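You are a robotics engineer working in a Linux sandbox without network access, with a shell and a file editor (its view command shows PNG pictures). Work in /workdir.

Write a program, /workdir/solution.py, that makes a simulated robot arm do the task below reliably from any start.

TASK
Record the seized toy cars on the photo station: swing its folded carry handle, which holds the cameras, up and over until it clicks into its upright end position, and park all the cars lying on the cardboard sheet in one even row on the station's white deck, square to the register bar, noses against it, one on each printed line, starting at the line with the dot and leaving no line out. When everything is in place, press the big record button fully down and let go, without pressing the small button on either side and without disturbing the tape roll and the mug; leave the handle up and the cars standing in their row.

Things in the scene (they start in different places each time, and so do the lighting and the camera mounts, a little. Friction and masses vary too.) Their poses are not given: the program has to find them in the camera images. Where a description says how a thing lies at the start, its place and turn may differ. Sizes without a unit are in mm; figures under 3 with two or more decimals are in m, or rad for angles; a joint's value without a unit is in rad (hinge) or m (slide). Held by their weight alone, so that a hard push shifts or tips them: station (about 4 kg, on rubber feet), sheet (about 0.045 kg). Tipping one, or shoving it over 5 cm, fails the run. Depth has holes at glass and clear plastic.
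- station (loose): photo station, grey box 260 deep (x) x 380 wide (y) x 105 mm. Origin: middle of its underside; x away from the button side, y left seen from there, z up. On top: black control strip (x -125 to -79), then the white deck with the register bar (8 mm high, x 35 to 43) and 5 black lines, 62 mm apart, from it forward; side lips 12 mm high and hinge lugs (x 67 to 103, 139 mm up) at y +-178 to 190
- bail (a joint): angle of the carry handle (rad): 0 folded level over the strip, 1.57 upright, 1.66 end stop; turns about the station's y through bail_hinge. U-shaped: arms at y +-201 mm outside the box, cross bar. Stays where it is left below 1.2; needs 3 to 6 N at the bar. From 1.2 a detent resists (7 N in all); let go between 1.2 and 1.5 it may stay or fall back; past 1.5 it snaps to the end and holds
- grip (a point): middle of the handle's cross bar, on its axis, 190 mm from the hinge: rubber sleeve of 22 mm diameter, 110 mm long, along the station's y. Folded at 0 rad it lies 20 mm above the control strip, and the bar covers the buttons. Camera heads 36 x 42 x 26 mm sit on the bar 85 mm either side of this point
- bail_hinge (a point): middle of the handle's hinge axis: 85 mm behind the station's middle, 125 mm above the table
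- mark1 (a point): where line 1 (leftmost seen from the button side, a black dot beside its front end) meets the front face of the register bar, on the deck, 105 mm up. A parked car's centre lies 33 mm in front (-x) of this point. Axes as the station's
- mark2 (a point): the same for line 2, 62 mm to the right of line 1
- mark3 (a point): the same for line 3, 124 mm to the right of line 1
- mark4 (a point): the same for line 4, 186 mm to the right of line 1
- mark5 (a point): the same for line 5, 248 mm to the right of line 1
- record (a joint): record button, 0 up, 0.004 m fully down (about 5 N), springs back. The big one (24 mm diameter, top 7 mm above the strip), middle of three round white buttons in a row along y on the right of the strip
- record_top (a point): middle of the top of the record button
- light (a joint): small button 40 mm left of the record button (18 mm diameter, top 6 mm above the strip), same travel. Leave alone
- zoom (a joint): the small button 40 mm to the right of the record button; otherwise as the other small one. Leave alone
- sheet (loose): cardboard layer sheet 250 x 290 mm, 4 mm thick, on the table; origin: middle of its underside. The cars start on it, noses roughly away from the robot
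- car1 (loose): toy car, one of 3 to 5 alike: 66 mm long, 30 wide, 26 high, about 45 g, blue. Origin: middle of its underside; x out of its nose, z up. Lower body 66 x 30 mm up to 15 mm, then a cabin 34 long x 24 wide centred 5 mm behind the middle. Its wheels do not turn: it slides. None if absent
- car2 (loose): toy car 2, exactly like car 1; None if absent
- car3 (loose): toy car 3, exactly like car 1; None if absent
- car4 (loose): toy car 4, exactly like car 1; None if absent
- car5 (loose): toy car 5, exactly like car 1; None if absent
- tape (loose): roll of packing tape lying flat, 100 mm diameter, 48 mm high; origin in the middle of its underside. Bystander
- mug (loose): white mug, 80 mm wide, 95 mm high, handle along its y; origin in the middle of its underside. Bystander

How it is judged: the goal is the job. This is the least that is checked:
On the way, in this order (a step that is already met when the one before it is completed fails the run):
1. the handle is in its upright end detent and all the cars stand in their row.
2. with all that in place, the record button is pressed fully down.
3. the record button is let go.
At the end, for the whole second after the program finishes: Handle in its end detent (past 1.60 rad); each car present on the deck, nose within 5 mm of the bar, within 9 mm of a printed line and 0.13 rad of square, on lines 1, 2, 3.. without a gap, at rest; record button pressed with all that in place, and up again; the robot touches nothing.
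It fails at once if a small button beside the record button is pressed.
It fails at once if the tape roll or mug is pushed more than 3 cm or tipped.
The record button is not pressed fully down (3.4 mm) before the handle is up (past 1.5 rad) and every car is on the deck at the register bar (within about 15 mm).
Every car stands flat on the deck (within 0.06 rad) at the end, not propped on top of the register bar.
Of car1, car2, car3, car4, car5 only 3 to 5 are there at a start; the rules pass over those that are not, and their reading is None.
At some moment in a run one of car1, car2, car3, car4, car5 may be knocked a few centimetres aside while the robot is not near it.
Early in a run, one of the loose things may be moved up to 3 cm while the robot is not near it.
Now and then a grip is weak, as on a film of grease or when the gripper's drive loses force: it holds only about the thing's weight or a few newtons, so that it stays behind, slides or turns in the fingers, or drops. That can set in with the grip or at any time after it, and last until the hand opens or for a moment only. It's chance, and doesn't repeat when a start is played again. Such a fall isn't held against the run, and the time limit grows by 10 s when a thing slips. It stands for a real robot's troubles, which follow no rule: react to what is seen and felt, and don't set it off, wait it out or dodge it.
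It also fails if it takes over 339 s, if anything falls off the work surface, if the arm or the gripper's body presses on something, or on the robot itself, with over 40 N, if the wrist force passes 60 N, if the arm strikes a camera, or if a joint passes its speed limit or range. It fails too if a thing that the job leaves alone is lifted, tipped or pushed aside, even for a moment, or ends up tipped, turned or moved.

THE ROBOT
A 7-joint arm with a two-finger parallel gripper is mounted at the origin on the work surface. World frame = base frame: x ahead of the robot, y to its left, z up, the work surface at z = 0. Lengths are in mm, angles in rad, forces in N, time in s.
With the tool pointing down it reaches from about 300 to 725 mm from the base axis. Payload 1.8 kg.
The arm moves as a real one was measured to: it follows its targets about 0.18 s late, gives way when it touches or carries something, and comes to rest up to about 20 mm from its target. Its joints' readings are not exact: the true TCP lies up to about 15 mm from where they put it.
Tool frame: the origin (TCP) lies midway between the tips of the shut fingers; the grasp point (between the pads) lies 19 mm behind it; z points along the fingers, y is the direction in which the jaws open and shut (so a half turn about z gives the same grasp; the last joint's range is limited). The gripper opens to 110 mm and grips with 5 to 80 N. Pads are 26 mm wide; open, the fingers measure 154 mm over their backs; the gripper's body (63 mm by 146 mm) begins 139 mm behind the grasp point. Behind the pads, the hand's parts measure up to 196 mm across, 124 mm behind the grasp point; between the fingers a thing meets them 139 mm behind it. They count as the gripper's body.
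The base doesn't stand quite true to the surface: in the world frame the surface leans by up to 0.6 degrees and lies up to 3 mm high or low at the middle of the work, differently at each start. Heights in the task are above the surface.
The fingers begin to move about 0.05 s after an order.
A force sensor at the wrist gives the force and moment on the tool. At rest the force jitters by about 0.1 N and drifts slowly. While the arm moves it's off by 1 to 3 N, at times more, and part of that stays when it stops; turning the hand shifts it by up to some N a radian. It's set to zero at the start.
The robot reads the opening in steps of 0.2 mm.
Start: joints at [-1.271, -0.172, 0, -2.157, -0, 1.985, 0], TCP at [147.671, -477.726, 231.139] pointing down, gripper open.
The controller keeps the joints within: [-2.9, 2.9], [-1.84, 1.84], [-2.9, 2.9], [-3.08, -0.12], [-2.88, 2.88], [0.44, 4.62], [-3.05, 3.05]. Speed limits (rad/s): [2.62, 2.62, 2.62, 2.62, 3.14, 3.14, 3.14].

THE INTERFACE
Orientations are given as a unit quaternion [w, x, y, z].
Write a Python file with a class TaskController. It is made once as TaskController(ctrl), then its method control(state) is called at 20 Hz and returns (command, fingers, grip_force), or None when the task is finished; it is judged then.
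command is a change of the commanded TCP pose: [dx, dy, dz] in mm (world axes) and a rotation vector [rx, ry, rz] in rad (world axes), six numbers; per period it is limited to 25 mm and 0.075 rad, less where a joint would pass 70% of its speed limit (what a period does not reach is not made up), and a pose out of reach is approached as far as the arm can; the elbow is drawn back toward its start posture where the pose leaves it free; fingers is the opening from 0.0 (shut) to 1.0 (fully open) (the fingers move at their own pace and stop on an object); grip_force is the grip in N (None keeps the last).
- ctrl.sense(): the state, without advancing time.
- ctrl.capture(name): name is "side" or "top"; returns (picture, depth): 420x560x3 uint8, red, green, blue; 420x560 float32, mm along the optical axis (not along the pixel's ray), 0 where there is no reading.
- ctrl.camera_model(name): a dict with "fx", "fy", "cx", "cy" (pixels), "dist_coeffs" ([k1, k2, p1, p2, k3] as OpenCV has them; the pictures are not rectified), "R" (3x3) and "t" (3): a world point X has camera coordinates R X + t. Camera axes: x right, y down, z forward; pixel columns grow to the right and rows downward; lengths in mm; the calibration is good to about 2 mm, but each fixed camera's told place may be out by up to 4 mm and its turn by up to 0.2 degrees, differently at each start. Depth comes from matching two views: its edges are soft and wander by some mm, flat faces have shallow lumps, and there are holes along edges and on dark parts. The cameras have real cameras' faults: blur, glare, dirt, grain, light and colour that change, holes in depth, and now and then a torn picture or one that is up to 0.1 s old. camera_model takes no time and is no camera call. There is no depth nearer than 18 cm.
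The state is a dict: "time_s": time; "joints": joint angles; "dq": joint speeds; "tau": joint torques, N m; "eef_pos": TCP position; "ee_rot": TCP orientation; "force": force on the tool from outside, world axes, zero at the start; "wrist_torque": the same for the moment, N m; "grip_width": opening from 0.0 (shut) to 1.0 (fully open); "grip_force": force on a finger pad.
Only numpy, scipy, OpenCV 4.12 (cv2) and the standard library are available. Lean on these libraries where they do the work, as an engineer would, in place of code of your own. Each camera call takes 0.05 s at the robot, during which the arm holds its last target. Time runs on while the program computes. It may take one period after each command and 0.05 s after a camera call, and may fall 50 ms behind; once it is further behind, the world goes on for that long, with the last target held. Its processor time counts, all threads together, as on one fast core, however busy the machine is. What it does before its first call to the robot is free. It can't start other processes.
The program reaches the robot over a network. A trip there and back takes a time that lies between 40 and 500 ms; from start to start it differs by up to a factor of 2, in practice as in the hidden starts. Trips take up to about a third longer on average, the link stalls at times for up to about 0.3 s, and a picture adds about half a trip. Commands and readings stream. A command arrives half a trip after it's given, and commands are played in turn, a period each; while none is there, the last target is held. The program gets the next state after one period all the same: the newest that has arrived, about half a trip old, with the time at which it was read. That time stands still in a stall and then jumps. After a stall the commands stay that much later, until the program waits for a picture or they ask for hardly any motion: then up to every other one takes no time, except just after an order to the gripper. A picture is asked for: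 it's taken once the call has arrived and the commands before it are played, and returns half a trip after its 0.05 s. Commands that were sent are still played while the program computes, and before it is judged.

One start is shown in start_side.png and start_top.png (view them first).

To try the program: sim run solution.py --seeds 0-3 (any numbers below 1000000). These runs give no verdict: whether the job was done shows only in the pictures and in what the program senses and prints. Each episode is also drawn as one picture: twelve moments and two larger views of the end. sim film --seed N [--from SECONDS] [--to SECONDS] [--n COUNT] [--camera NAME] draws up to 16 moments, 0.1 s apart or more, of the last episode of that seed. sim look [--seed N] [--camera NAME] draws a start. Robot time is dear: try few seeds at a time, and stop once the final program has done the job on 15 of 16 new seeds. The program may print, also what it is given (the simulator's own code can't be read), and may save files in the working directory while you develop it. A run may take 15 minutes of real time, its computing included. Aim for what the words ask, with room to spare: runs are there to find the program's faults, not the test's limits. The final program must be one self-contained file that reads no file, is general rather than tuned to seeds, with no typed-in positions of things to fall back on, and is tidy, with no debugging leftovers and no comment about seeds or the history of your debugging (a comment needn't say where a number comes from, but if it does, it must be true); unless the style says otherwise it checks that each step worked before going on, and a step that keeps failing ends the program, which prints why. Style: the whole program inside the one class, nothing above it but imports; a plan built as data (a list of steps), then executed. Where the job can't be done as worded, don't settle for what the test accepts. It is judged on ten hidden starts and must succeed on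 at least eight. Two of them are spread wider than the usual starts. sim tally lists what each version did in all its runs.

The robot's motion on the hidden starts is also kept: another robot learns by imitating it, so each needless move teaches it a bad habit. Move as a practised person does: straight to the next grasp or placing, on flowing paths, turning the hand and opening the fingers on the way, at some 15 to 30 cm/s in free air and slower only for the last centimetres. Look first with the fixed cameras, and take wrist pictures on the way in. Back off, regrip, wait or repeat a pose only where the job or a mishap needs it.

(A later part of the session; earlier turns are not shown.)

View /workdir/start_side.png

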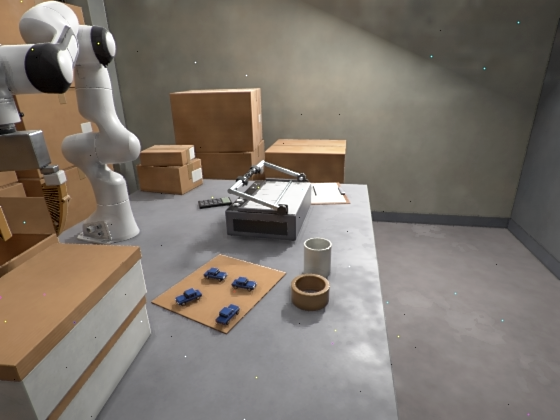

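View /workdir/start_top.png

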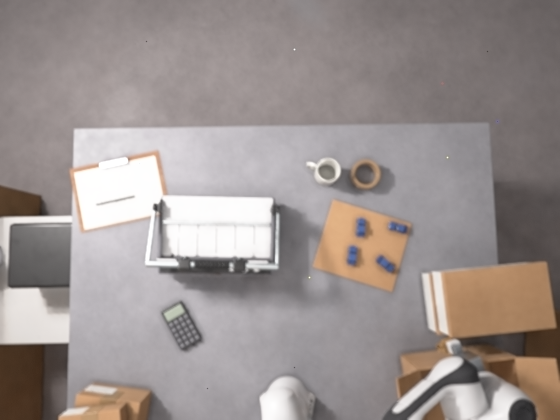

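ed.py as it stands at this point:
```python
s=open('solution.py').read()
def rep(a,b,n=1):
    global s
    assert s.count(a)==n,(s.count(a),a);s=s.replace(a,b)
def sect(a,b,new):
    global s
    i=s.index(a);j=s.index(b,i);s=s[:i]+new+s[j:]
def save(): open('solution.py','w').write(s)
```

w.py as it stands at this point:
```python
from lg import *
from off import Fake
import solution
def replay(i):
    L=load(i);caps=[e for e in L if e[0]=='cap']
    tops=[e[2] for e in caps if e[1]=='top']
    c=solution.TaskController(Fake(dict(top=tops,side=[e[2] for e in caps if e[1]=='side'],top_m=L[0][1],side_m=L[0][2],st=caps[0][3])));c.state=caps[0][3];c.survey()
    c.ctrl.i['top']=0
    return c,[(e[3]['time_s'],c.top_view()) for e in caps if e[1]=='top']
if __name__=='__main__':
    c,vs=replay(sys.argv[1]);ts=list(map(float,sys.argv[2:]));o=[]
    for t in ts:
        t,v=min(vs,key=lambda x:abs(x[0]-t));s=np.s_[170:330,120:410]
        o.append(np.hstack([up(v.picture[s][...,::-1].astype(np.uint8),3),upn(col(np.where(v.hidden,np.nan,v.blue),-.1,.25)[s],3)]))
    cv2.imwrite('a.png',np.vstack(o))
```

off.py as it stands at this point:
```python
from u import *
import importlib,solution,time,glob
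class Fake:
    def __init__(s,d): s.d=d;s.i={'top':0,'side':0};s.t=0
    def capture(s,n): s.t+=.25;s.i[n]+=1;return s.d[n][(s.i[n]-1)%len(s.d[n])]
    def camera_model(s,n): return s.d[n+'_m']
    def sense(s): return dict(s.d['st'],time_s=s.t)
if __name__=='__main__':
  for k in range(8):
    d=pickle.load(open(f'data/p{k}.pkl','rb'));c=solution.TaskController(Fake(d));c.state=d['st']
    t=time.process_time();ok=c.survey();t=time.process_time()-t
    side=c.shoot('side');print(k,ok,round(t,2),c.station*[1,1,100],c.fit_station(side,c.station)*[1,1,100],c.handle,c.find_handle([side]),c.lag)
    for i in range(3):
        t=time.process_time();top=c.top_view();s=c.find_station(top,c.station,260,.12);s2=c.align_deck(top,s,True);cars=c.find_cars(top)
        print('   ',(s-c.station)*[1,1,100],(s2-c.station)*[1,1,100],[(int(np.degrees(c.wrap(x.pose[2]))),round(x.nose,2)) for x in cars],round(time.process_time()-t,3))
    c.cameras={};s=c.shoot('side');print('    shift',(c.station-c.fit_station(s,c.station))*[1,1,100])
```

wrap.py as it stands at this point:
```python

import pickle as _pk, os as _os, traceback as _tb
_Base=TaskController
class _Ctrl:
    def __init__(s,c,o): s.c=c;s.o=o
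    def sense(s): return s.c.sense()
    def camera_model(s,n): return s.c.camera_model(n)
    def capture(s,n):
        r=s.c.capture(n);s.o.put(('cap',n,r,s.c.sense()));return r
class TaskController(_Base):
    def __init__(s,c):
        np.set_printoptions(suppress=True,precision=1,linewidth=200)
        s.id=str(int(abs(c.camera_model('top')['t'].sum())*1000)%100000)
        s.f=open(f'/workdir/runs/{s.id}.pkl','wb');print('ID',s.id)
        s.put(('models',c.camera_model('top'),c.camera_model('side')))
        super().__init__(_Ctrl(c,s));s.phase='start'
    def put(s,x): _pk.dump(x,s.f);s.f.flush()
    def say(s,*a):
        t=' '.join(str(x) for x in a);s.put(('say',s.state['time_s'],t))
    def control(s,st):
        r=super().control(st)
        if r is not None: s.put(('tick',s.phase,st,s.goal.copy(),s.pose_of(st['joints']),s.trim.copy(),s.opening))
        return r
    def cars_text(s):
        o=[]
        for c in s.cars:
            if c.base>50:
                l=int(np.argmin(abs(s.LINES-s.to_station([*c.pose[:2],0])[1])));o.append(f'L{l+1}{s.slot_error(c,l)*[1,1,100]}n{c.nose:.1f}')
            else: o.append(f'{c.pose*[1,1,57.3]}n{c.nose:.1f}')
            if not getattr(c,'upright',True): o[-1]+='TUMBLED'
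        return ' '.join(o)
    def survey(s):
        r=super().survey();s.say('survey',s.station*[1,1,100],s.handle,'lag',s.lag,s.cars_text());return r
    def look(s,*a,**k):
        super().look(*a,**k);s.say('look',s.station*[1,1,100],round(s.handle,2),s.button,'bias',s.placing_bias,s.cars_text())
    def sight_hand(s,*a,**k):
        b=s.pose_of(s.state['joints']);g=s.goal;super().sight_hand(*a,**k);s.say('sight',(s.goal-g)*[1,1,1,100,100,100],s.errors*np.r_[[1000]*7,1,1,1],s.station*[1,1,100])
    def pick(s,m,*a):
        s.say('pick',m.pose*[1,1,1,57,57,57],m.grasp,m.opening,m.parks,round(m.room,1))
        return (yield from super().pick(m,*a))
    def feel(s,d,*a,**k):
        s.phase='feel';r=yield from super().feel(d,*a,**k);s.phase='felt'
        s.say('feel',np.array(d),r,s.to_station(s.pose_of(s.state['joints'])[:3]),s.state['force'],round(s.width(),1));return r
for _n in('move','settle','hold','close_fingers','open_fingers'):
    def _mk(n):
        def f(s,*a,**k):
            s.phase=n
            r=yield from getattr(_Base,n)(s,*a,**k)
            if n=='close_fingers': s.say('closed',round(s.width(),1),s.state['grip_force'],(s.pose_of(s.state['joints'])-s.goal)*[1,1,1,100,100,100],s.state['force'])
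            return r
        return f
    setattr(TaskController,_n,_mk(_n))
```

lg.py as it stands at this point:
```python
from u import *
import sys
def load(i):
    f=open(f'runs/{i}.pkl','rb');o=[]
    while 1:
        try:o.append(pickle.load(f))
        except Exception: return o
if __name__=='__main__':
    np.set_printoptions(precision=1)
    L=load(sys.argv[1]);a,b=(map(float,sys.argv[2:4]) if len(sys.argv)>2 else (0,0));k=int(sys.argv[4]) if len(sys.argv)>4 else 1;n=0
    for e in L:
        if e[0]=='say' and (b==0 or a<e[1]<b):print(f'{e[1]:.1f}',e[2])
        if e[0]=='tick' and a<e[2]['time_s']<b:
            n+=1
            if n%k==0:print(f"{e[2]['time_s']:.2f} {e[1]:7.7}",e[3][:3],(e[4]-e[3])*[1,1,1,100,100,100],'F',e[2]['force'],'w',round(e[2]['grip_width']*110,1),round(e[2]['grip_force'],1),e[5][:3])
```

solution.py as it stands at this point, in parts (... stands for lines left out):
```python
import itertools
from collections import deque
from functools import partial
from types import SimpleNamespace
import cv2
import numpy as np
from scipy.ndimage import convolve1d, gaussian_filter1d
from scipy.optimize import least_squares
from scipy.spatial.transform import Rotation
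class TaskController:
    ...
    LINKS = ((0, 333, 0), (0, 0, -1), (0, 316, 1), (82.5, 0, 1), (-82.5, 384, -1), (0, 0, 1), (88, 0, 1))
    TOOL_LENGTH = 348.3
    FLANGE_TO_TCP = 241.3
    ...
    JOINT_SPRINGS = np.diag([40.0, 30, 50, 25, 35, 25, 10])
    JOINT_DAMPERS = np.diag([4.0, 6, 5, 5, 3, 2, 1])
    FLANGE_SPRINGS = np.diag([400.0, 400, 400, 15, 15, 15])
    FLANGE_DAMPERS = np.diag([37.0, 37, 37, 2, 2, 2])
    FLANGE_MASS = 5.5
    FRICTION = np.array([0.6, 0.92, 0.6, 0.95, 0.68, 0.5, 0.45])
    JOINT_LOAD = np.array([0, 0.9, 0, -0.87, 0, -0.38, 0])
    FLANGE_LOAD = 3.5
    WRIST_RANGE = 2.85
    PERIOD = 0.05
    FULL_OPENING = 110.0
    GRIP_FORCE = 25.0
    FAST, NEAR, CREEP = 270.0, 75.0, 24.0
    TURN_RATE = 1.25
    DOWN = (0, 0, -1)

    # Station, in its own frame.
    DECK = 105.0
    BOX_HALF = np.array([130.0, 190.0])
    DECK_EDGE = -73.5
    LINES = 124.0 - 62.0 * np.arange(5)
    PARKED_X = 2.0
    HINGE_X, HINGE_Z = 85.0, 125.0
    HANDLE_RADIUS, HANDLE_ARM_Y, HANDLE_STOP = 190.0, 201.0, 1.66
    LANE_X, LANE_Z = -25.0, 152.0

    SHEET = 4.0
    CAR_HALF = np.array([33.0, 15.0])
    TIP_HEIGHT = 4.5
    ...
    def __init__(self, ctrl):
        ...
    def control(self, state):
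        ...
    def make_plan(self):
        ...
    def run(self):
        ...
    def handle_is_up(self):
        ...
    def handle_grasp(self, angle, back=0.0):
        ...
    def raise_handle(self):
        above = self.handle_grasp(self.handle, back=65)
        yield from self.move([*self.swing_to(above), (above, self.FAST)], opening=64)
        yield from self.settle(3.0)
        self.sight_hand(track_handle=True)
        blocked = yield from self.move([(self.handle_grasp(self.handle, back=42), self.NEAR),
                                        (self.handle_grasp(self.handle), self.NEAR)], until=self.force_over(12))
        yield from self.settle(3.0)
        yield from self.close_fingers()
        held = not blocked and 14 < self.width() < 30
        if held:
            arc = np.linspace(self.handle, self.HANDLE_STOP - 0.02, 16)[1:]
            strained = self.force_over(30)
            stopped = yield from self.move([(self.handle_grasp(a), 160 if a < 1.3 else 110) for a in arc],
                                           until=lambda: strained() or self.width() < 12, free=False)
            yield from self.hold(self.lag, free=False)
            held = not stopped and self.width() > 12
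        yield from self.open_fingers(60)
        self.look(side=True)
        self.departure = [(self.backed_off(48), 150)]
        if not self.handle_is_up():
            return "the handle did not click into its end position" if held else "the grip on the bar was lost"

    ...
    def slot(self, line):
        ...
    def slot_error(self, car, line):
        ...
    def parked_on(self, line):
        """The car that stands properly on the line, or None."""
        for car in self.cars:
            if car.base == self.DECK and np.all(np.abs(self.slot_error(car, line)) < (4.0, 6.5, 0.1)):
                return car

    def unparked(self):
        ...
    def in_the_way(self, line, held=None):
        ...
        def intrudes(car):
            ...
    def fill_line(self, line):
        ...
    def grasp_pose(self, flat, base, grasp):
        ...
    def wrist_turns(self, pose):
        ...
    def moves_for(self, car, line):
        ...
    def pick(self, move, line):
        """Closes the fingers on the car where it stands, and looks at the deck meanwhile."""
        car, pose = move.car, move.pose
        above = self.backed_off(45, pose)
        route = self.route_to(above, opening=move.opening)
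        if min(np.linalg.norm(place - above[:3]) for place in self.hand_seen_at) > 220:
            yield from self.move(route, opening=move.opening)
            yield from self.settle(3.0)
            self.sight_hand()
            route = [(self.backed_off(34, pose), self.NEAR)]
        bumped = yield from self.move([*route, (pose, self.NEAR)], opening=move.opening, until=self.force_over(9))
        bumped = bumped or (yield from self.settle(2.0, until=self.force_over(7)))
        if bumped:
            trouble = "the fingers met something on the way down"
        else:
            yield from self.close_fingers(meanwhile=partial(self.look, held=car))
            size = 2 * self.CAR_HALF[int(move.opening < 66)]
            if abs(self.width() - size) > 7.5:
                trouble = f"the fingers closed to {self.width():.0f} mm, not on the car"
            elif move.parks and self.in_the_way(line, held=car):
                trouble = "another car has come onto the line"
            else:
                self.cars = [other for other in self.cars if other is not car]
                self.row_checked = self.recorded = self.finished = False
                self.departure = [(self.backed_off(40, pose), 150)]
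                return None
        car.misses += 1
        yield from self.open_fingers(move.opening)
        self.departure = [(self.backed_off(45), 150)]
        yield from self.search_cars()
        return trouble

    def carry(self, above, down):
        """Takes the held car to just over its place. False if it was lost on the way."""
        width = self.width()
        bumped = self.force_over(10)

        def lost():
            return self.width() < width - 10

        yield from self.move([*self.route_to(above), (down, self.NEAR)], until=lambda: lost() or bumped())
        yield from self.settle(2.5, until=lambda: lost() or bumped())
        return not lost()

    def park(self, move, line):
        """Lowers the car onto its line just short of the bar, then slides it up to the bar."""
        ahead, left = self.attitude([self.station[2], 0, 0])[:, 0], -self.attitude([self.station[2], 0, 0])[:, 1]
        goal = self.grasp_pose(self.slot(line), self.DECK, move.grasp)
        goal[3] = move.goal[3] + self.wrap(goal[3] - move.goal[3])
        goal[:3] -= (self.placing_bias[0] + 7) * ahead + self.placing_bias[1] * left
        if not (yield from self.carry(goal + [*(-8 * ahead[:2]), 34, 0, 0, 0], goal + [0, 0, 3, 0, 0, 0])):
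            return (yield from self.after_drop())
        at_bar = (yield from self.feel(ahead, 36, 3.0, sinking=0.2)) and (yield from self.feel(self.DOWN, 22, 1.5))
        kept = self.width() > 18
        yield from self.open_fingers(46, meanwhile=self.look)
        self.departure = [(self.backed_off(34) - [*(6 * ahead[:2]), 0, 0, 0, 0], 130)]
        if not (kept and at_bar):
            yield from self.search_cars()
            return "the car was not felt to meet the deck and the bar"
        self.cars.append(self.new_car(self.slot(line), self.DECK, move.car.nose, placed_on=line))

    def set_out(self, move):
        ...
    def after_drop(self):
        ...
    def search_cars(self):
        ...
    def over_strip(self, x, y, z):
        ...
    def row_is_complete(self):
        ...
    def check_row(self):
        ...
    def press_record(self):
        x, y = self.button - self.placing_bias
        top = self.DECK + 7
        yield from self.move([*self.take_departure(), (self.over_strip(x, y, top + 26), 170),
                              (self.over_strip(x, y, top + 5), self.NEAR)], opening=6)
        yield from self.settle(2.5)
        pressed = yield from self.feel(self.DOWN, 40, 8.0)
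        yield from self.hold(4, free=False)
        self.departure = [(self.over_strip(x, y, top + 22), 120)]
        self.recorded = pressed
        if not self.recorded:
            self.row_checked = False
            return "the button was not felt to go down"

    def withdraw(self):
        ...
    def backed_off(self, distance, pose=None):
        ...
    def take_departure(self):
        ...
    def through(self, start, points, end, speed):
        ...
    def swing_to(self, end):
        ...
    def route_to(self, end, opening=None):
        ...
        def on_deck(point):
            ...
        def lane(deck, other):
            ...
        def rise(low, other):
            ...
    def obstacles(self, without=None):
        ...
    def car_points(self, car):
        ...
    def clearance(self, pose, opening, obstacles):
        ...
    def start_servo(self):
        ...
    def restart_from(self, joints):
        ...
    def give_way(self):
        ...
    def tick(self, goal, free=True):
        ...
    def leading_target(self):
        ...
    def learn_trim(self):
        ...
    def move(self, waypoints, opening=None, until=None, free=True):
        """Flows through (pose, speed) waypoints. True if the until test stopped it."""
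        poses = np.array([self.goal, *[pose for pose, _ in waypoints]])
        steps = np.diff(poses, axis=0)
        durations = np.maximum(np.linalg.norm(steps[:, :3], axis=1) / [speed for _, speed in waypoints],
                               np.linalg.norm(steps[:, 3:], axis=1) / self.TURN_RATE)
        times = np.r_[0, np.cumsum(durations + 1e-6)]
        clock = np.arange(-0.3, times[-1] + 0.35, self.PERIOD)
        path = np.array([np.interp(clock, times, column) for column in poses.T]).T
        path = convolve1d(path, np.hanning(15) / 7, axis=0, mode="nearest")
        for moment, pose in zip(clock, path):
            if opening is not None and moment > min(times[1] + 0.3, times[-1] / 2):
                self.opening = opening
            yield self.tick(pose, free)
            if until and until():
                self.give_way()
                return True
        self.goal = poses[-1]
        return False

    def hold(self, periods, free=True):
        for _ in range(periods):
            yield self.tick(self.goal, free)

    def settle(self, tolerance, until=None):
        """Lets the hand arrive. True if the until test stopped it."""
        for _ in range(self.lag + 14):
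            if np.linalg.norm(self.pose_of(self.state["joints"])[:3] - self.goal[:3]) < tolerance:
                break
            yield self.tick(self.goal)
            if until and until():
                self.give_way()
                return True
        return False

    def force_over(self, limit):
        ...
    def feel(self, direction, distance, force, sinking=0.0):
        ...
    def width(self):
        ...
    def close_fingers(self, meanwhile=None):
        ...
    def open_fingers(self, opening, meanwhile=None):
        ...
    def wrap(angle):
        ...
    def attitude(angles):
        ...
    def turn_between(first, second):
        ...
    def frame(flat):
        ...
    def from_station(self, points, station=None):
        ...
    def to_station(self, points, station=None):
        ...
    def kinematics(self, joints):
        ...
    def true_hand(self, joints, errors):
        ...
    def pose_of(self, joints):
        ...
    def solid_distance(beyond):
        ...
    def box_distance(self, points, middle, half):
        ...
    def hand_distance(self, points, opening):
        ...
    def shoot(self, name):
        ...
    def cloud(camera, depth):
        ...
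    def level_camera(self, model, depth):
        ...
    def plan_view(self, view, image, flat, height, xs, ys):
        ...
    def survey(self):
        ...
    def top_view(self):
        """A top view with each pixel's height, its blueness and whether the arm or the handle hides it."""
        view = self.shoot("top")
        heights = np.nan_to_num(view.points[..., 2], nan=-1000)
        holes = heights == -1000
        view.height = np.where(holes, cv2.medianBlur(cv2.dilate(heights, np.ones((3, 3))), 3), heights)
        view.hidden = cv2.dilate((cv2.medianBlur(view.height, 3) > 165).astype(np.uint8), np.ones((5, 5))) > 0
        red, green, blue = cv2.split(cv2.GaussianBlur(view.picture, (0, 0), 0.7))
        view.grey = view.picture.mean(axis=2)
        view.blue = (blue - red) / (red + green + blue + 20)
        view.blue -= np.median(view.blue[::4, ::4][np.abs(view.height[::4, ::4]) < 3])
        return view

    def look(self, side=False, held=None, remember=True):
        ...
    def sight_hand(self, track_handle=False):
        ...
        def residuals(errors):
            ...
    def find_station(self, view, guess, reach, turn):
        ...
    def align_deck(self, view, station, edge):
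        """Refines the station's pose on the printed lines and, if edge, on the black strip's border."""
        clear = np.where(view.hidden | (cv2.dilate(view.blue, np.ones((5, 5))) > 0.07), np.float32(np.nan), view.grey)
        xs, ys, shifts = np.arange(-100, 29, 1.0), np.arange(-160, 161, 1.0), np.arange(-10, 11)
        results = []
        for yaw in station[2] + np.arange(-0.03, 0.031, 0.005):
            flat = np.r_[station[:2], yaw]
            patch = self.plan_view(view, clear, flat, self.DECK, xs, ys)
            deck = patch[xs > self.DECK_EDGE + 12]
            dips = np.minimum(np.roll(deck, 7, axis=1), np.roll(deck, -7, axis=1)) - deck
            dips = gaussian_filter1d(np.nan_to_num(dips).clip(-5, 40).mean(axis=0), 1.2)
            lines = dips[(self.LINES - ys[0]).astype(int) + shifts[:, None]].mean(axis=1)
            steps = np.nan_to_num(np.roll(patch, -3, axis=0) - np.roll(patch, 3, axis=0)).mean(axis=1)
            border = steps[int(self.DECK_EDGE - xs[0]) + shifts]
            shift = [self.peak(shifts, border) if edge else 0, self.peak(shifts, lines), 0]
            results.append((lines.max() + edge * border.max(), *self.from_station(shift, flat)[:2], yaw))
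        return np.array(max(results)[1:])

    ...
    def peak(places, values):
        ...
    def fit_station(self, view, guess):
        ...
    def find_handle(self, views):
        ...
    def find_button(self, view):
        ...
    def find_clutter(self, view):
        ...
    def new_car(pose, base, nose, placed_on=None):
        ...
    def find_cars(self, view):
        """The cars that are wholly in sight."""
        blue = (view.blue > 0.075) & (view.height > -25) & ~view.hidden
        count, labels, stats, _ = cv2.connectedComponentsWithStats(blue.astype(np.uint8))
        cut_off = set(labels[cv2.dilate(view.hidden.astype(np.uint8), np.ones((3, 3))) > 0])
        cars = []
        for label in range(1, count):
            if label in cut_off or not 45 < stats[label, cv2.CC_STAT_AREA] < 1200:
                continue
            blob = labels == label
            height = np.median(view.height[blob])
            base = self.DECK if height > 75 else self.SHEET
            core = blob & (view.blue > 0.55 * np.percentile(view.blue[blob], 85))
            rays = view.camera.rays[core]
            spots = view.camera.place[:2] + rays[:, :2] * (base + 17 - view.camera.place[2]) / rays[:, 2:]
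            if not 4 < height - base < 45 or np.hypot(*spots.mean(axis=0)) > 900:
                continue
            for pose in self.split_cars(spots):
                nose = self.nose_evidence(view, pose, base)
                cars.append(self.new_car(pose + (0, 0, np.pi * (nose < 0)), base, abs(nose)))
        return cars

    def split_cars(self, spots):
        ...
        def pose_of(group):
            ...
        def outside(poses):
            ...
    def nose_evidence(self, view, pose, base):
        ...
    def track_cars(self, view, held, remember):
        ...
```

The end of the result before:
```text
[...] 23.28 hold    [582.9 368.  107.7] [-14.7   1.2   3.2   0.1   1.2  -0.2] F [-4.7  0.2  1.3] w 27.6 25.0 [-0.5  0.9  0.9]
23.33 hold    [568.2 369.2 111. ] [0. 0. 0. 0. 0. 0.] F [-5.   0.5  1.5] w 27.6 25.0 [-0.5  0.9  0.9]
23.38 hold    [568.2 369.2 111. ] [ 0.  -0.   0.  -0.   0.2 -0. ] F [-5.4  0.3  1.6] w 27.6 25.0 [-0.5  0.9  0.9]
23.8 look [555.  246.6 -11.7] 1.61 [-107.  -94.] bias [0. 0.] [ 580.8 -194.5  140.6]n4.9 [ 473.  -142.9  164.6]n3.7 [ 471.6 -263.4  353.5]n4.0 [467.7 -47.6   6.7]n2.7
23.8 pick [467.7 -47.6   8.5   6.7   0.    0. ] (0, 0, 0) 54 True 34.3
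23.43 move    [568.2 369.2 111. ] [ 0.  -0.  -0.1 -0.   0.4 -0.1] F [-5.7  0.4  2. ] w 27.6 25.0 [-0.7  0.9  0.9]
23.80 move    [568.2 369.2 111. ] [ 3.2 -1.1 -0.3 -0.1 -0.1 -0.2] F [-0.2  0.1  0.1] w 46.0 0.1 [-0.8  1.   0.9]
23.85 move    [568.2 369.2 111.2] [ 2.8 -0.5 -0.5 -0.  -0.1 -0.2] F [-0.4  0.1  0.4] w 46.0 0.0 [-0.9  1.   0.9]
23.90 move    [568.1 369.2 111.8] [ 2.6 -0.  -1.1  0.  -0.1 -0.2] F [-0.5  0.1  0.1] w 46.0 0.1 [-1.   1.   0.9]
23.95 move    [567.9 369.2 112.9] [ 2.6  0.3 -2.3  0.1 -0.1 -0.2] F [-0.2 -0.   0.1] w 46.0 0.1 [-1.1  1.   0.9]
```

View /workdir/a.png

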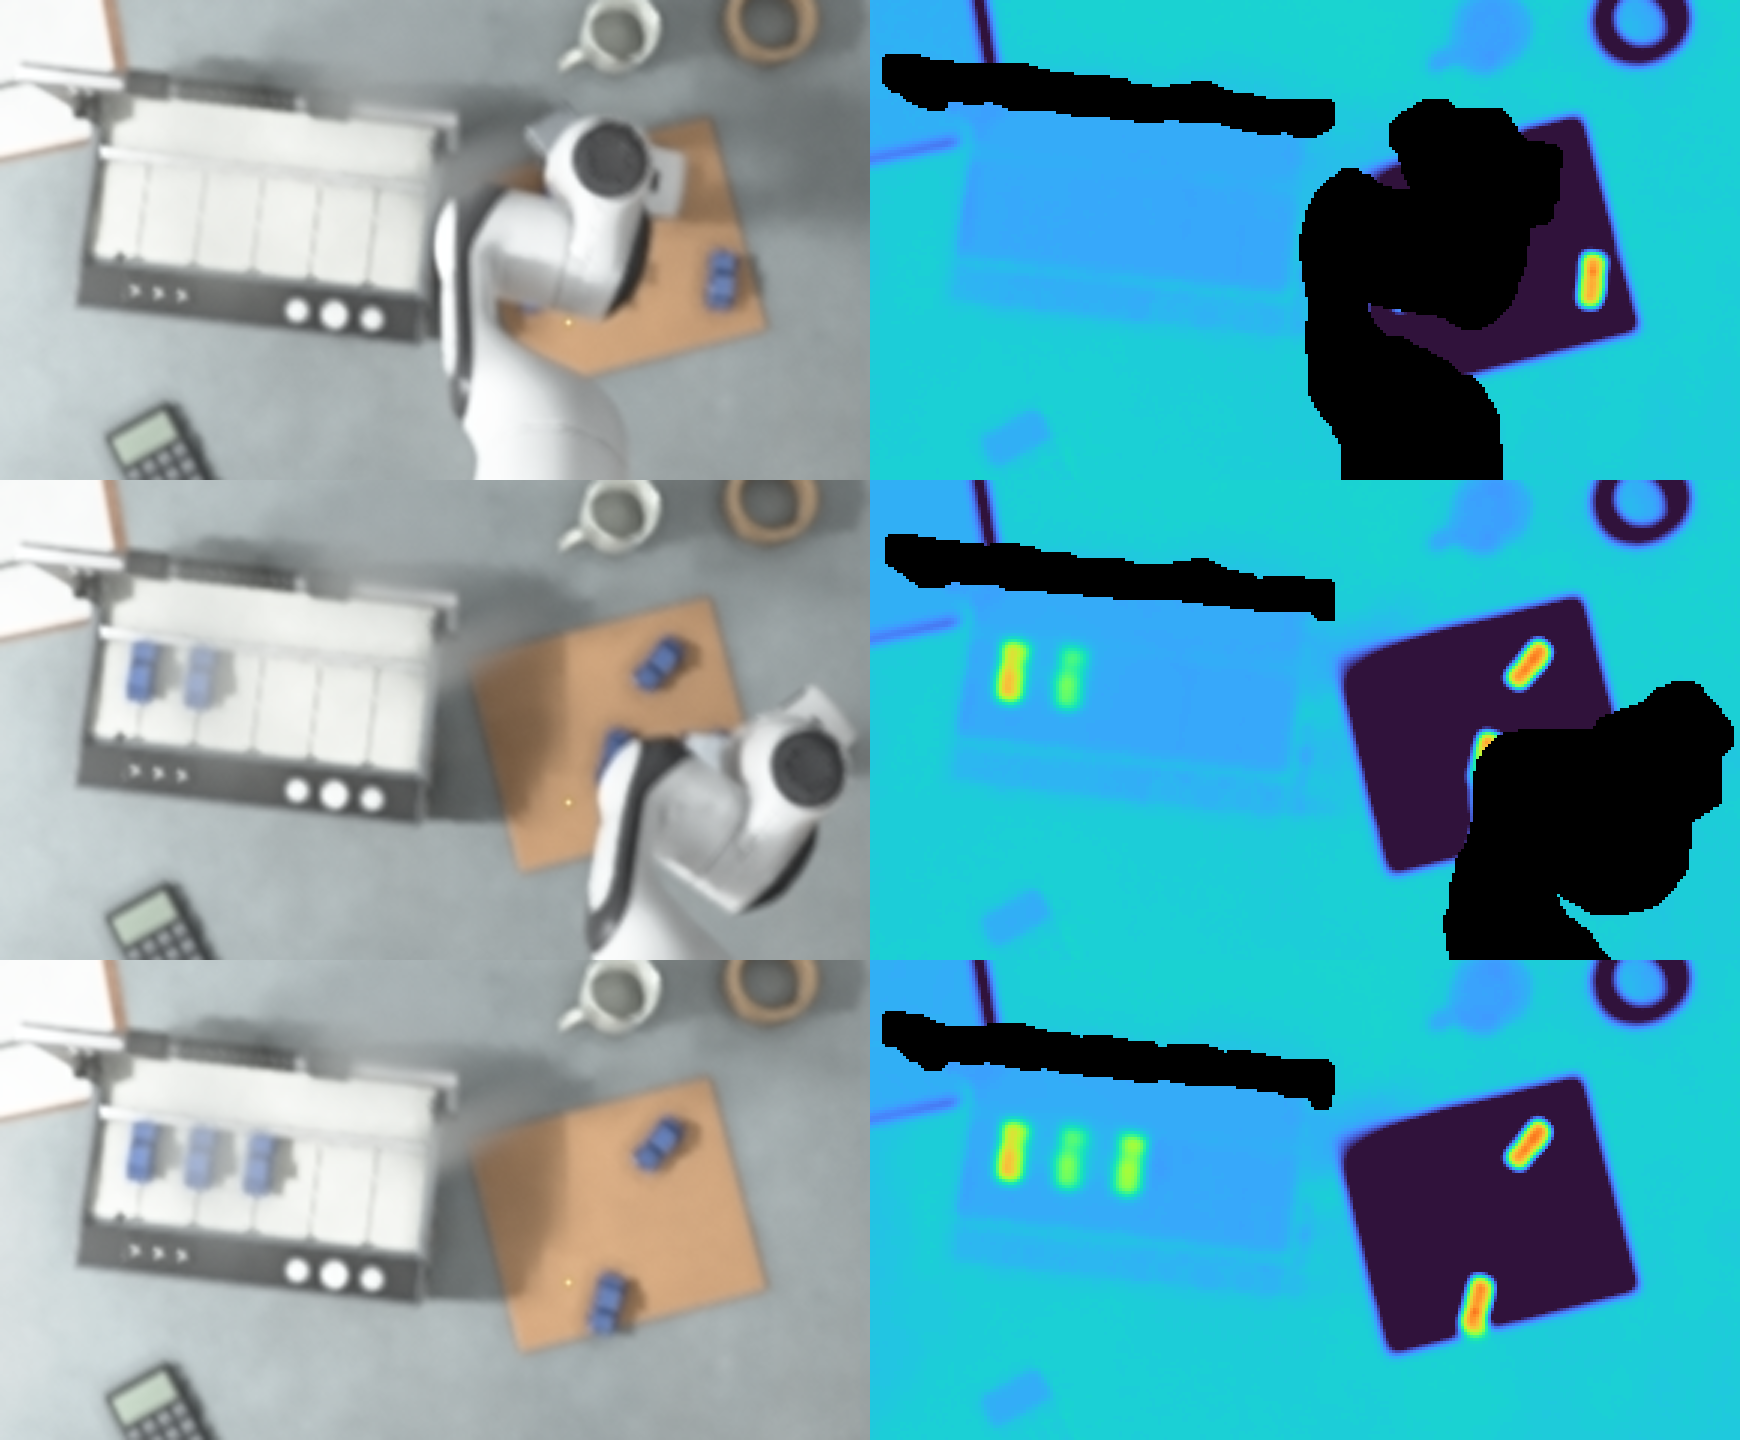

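```bash
cd /workdir; python3 - <<'E'
from ed import *
import ed
rep('''        view.blue = (blue - red) / (red + green + blue + 20)
        view.blue -= np.median(view.blue[::4, ::4][np.abs(view.height[::4, ::4]) < 3])
''','''        tint = (blue - red) / (red + green + blue + 20)
        neutral = np.median(tint[::4, ::4][np.abs(view.height[::4, ::4]) < 3]) - 0.04
        surround = cv2.morphologyEx(cv2.GaussianBlur(tint, (0, 0), 1.5), cv2.MORPH_OPEN, np.ones((25, 25)))
        view.blue = tint - np.maximum(surround, np.float32(neutral))
''')
rep("its blueness and whether","its blueness above its surroundings and whether")
rep("> 0.07), np.float32","> 0.05), np.float32")
sect("        blue = (view.blue > 0.075)","        count, labels",'''        peak = cv2.dilate(cv2.GaussianBlur(view.blue, (0, 0), 1), np.ones((11, 11)))
        raised = cv2.blur(view.height, (5, 5))
        raised = (raised > 6) & (raised < 50) | (raised > self.DECK + 2)
        blue = (view.blue > 0.5 * peak) & (peak > 0.055) & raised & ~view.hidden
''')
rep('''            core = blob & (view.blue > 0.55 * np.percentile(view.blue[blob], 85))
            rays = view.camera.rays[core]
''','''            rays = view.camera.rays[blob]
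''')
rep("not 45 < stats","not 60 < stats")
rep("if not 4 < height - base < 45","if not 7 < height - base < 45")
rep("DECK_EDGE = -73.5","DECK_EDGE = -72.0")
rep("(4.0, 6.5, 0.1)","(5.0, 6.5, 0.1)")
rep("270.0, 75.0, 24.0","270.0, 80.0, 28.0")
rep("self.placing_bias[0] + 7)","self.placing_bias[0] + 9)")
sect("    def settle(","            yield self.tick",'''    def settle(self, until=None):
        """Lets the hand arrive. True if the until test stopped it."""
        for _ in range(self.lag + 12):
            error = self.pose_of(self.state["joints"])[:3] - self.goal[:3]
            if np.linalg.norm(error[:2]) < 4 and abs(error[2]) < 2.5:
                break
''')
ed.s=ed.s.replace("settle(3.0)","settle()").replace("settle(2.0, ","settle(").replace("settle(2.5, ","settle(").replace("settle(2.5)","settle()")
rep('''                self.cars = [other for other in self.cars if other is not car]
''','''                along = (self.pose_of(self.state["joints"]) - pose)[:2] @ (np.cos(car.pose[2]), np.sin(car.pose[2]))
                move.grasp = np.add(move.grasp, (0, 0, along))
                self.cars = [other for other in self.cars if other is not car]
''')
save()
s=open('wrap.py').read()
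s=s.replace("s.o.put(('cap',n,r,s.c.sense()))","s.o.put(('cap',n,(r[0],(r[1]*10).clip(0,65000).astype(np.uint16)),s.c.sense()))")
s=s.replace("def put(s,x): _pk.dump(x,s.f);s.f.flush()","def put(s,x):\n        if s.f.tell()<60e6 or x[0]!='cap': _pk.dump(x,s.f);s.f.flush()").replace("s.opening))","s.opening,s.sent))")
open('wrap.py','w').write(s)
s=open('lg.py').read()
s=s.replace("try:o.append(pickle.load(f))","try:\n            e=pickle.load(f)\n            if e[0]=='cap' and e[2][1].dtype==np.uint16:e=(*e[:2],(e[2][0],e[2][1].astype(np.float32)/10),e[3])\n            o.append(e)")
open('lg.py','w').write(s)
E
python3 - <<'E'
from w import *
c,vs=replay(26519);c.handle=1.62;c.station=c.align_deck(vs[2][1],c.station,True)
for t,v in vs[:18]:
    print(round(t,1),[(c.to_station([*x.pose[:2],0])[:2],round(100*c.wrap(x.pose[2]-c.station[2])),round(x.nose,1)) for x in c.find_cars(v)])
E
python3 off.py | grep -A1 True
```

```text
0.2 [(array([  68.74, -338.07]), -86, 1.5), (array([  79.18, -434.75]), 258, 2.2), (array([ -46.81, -301.94]), 25, 1.7), (array([ -33.46, -396.38]), 297, 1.8), (array([ -20.81, -516.67]), -2, 1.7)]
11.3 [(array([  69.07, -337.78]), -85, 1.7), (array([  79.79, -434.89]), 258, 2.3), (array([ -47.81, -301.4 ]), 24, 1.3), (array([ -33.37, -396.58]), 296, 1.7), (array([ -20.81, -516.67]), -2, 1.7)]
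17.7 [(array([ -20.81, -516.67]), -2, 1.7)]
23.8 [(array([  79.66, -434.43]), 258, 2.2), (array([ -48.66, -301.76]), 23, 1.1), (array([ -33.19, -396.46]), 297, 1.6), (array([ -20.68, -516.34]), 0, 1.6)]
28.7 [(array([  1.92, 123.57]), 0, 1.1), (array([  79.18, -434.75]), 258, 2.2), (array([ -20.68, -516.34]), 0, 1.4)]
33.5 [(array([  79.27, -434.55]), 259, 2.1), (array([ -32.87, -396.48]), 297, 1.8), (array([ -20.68, -516.34]), 0, 1.6)]
36.8 [(array([  79.66, -434.43]), 258, 2.2), (array([ -33.58, -396.34]), 299, 1.6), (array([ -20.94, -516.4 ]), 1, 1.6)]
39.8 [(array([  79.87, -434.81]), 259, 2.2), (array([ -33.19, -396.46]), 297, 1.6), (array([ -21.21, -516.35]), 0, 1.6)]
44.4 [(array([  2.47, 124.5 ]), 1, 1.1), (array([  78.68, -435.2 ]), 257, 2.1), (array([ 2.63, 62.52]), 0, 0.6)]
49.2 [(array([  79.34, -434.61]), 258, 2.0), (array([-108.18, -395.22]), 304, 1.5)]
52.0 [(array([  2.27, 124.42]), 2, 1.1), (array([  79.16, -434.88]), 258, 2.2), (array([ 2.71, 61.61]), -2, 0.6), (array([ 3.09, -1.93]), -1, 0.8), (array([-108.13, -395.33]), 305, 1.5)]
52.3 [(array([  2.34, 124.41]), 2, 1.1), (array([  79.16, -434.88]), 258, 2.2), (array([ 2.85, 61.7 ]), -2, 0.6), (array([ 3.29, -1.96]), -1, 0.7), (array([-108.18, -395.22]), 304, 1.5)]
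55.0 [(array([  2.34, 124.41]), 2, 1.1), (array([  79.18, -434.75]), 258, 2.2), (array([ 2.81, 61.69]), -2, 0.6), (array([ 3.09, -1.93]), -1, 0.7), (array([-108.4 , -394.99]), 304, 1.5)]
55.4 [(array([  2.47, 124.5 ]), 1, 1.1), (array([  79.18, -434.75]), 258, 2.2), (array([ 3.02, 61.85]), -1, 0.6), (array([ 3.09, -1.93]), -1, 0.7), (array([-108.4 , -394.99]), 304, 1.5)]
58.2 [(array([  2.34, 124.41]), 2, 1.1), (array([  79.16, -434.88]), 258, 2.3), (array([ 2.94, 61.78]), -1, 0.6), (array([ 3.09, -1.93]), -1, 0.7), (array([-108.18, -395.22]), 304, 1.5)]
58.5 [(array([  2.47, 124.5 ]), 1, 1.1), (array([  79.18, -434.75]), 258, 2.2), (array([ 2.74, 61.9 ]), 0, 0.6), (array([ 3.09, -1.93]), -1, 0.8), (array([-108.18, -395.22]), 304, 1.5)]
59.8 [(array([  2.34, 124.41]), 2, 1.1), (array([  79.16, -434.88]), 258, 2.2), (array([ 2.95, 61.77]), 0, 0.6), (array([ 3.09, -1.93]), -1, 0.7), (array([-108.18, -395.22]), 304, 1.5)]
60.1 [(array([  2.34, 124.41]), 2, 1.1), (array([  79.16, -434.88]), 258, 2.3), (array([ 2.95, 61.77]), 0, 0.6), (array([ 3.09, -1.93]), -1, 0.7), (array([-108.18, -395.22]), 304, 1.5)]
0 True 0.22 [554.58 246.61 -12.  ] [554.9  246.31 -11.45] 0.15337420858791814 0.16501843141599296 4
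    [-2.11 -0.75  0.  ] [-1.14  0.09  0.  ] [(-55, 1.49), (141, 2.18), (7, 1.69), (163, 1.84), (-7, 1.7)] 0.072
--
1 True 0.18 [526.67 283.08 -10.  ] [527.4  283.89 -10.15] 0.1882163717243624 0.19500414763819413 4
    [-0.3  -2.99  0.  ] [ 1.73 -0.34 -0.5 ] [(-169, 1.5), (154, 1.86), (-47, 2.41)] 0.067
--
2 True 0.19 [547.17 219.21 -10.  ] [546.68 219.28 -10.46] 0.09100029296171747 0.09836442614430382 4
    [-0.18 -1.99  1.  ] [ 1.72 -0.43 -1.  ] [(27, 1.78), (141, 2.09), (81, 1.88), (92, 2.05)] 0.06
--
3 True 0.16 [558.51 264.42   2.  ] [559.04 264.4    1.37] 0.07415138887373207 0.09457599517393812 4
    [ 0.04 -2.    0.  ] [-2.09  0.02  0.  ] [(-127, 1.36), (78, 2.04), (-43, 1.59), (-68, 1.52)] 0.062
--
4 True 0.2 [512.06 264.3   12.  ] [509.61 263.7   11.02] 0.01108869278191365 0.03235731370206815 4
    [ 0.16 -0.99 -1.  ] [ 3.88  0.15 -1.5 ] [(-47, 1.67), (-155, 1.6), (76, 1.77), (81, 1.77)] 0.059
--
5 True 0.24 [612.42 108.81  -5.5 ] [613.15 109.05  -4.41] 0.31354193650700257 0.32802411062890147 4
    [0. 0. 0.] [ 4.98 -0.32  0.  ] [(-179, 1.37), (-59, 1.12), (-46, 1.61), (-161, 1.64), (-175, 1.32)] 0.064
--
6 True 0.18 [580.81 209.21  -7.  ] [580.57 209.6   -5.87] 0.05568389583844346 0.06764472665487052 4
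    [0. 0. 1.] [ 0.7  -0.04  0.5 ] [(47, 1.76), (102, 2.22), (47, 1.86)] 0.076
--
7 True 0.19 [543.24 182.13  -3.  ] [542.36 182.35  -2.65] 0.14822741745974838 0.17231207519608868 4
    [0. 0. 1.] [2.35 0.05 0.  ] [(149, 2.02), (-9, 1.51), (-56, 1.49), (140, 2.17)] 0.081
```

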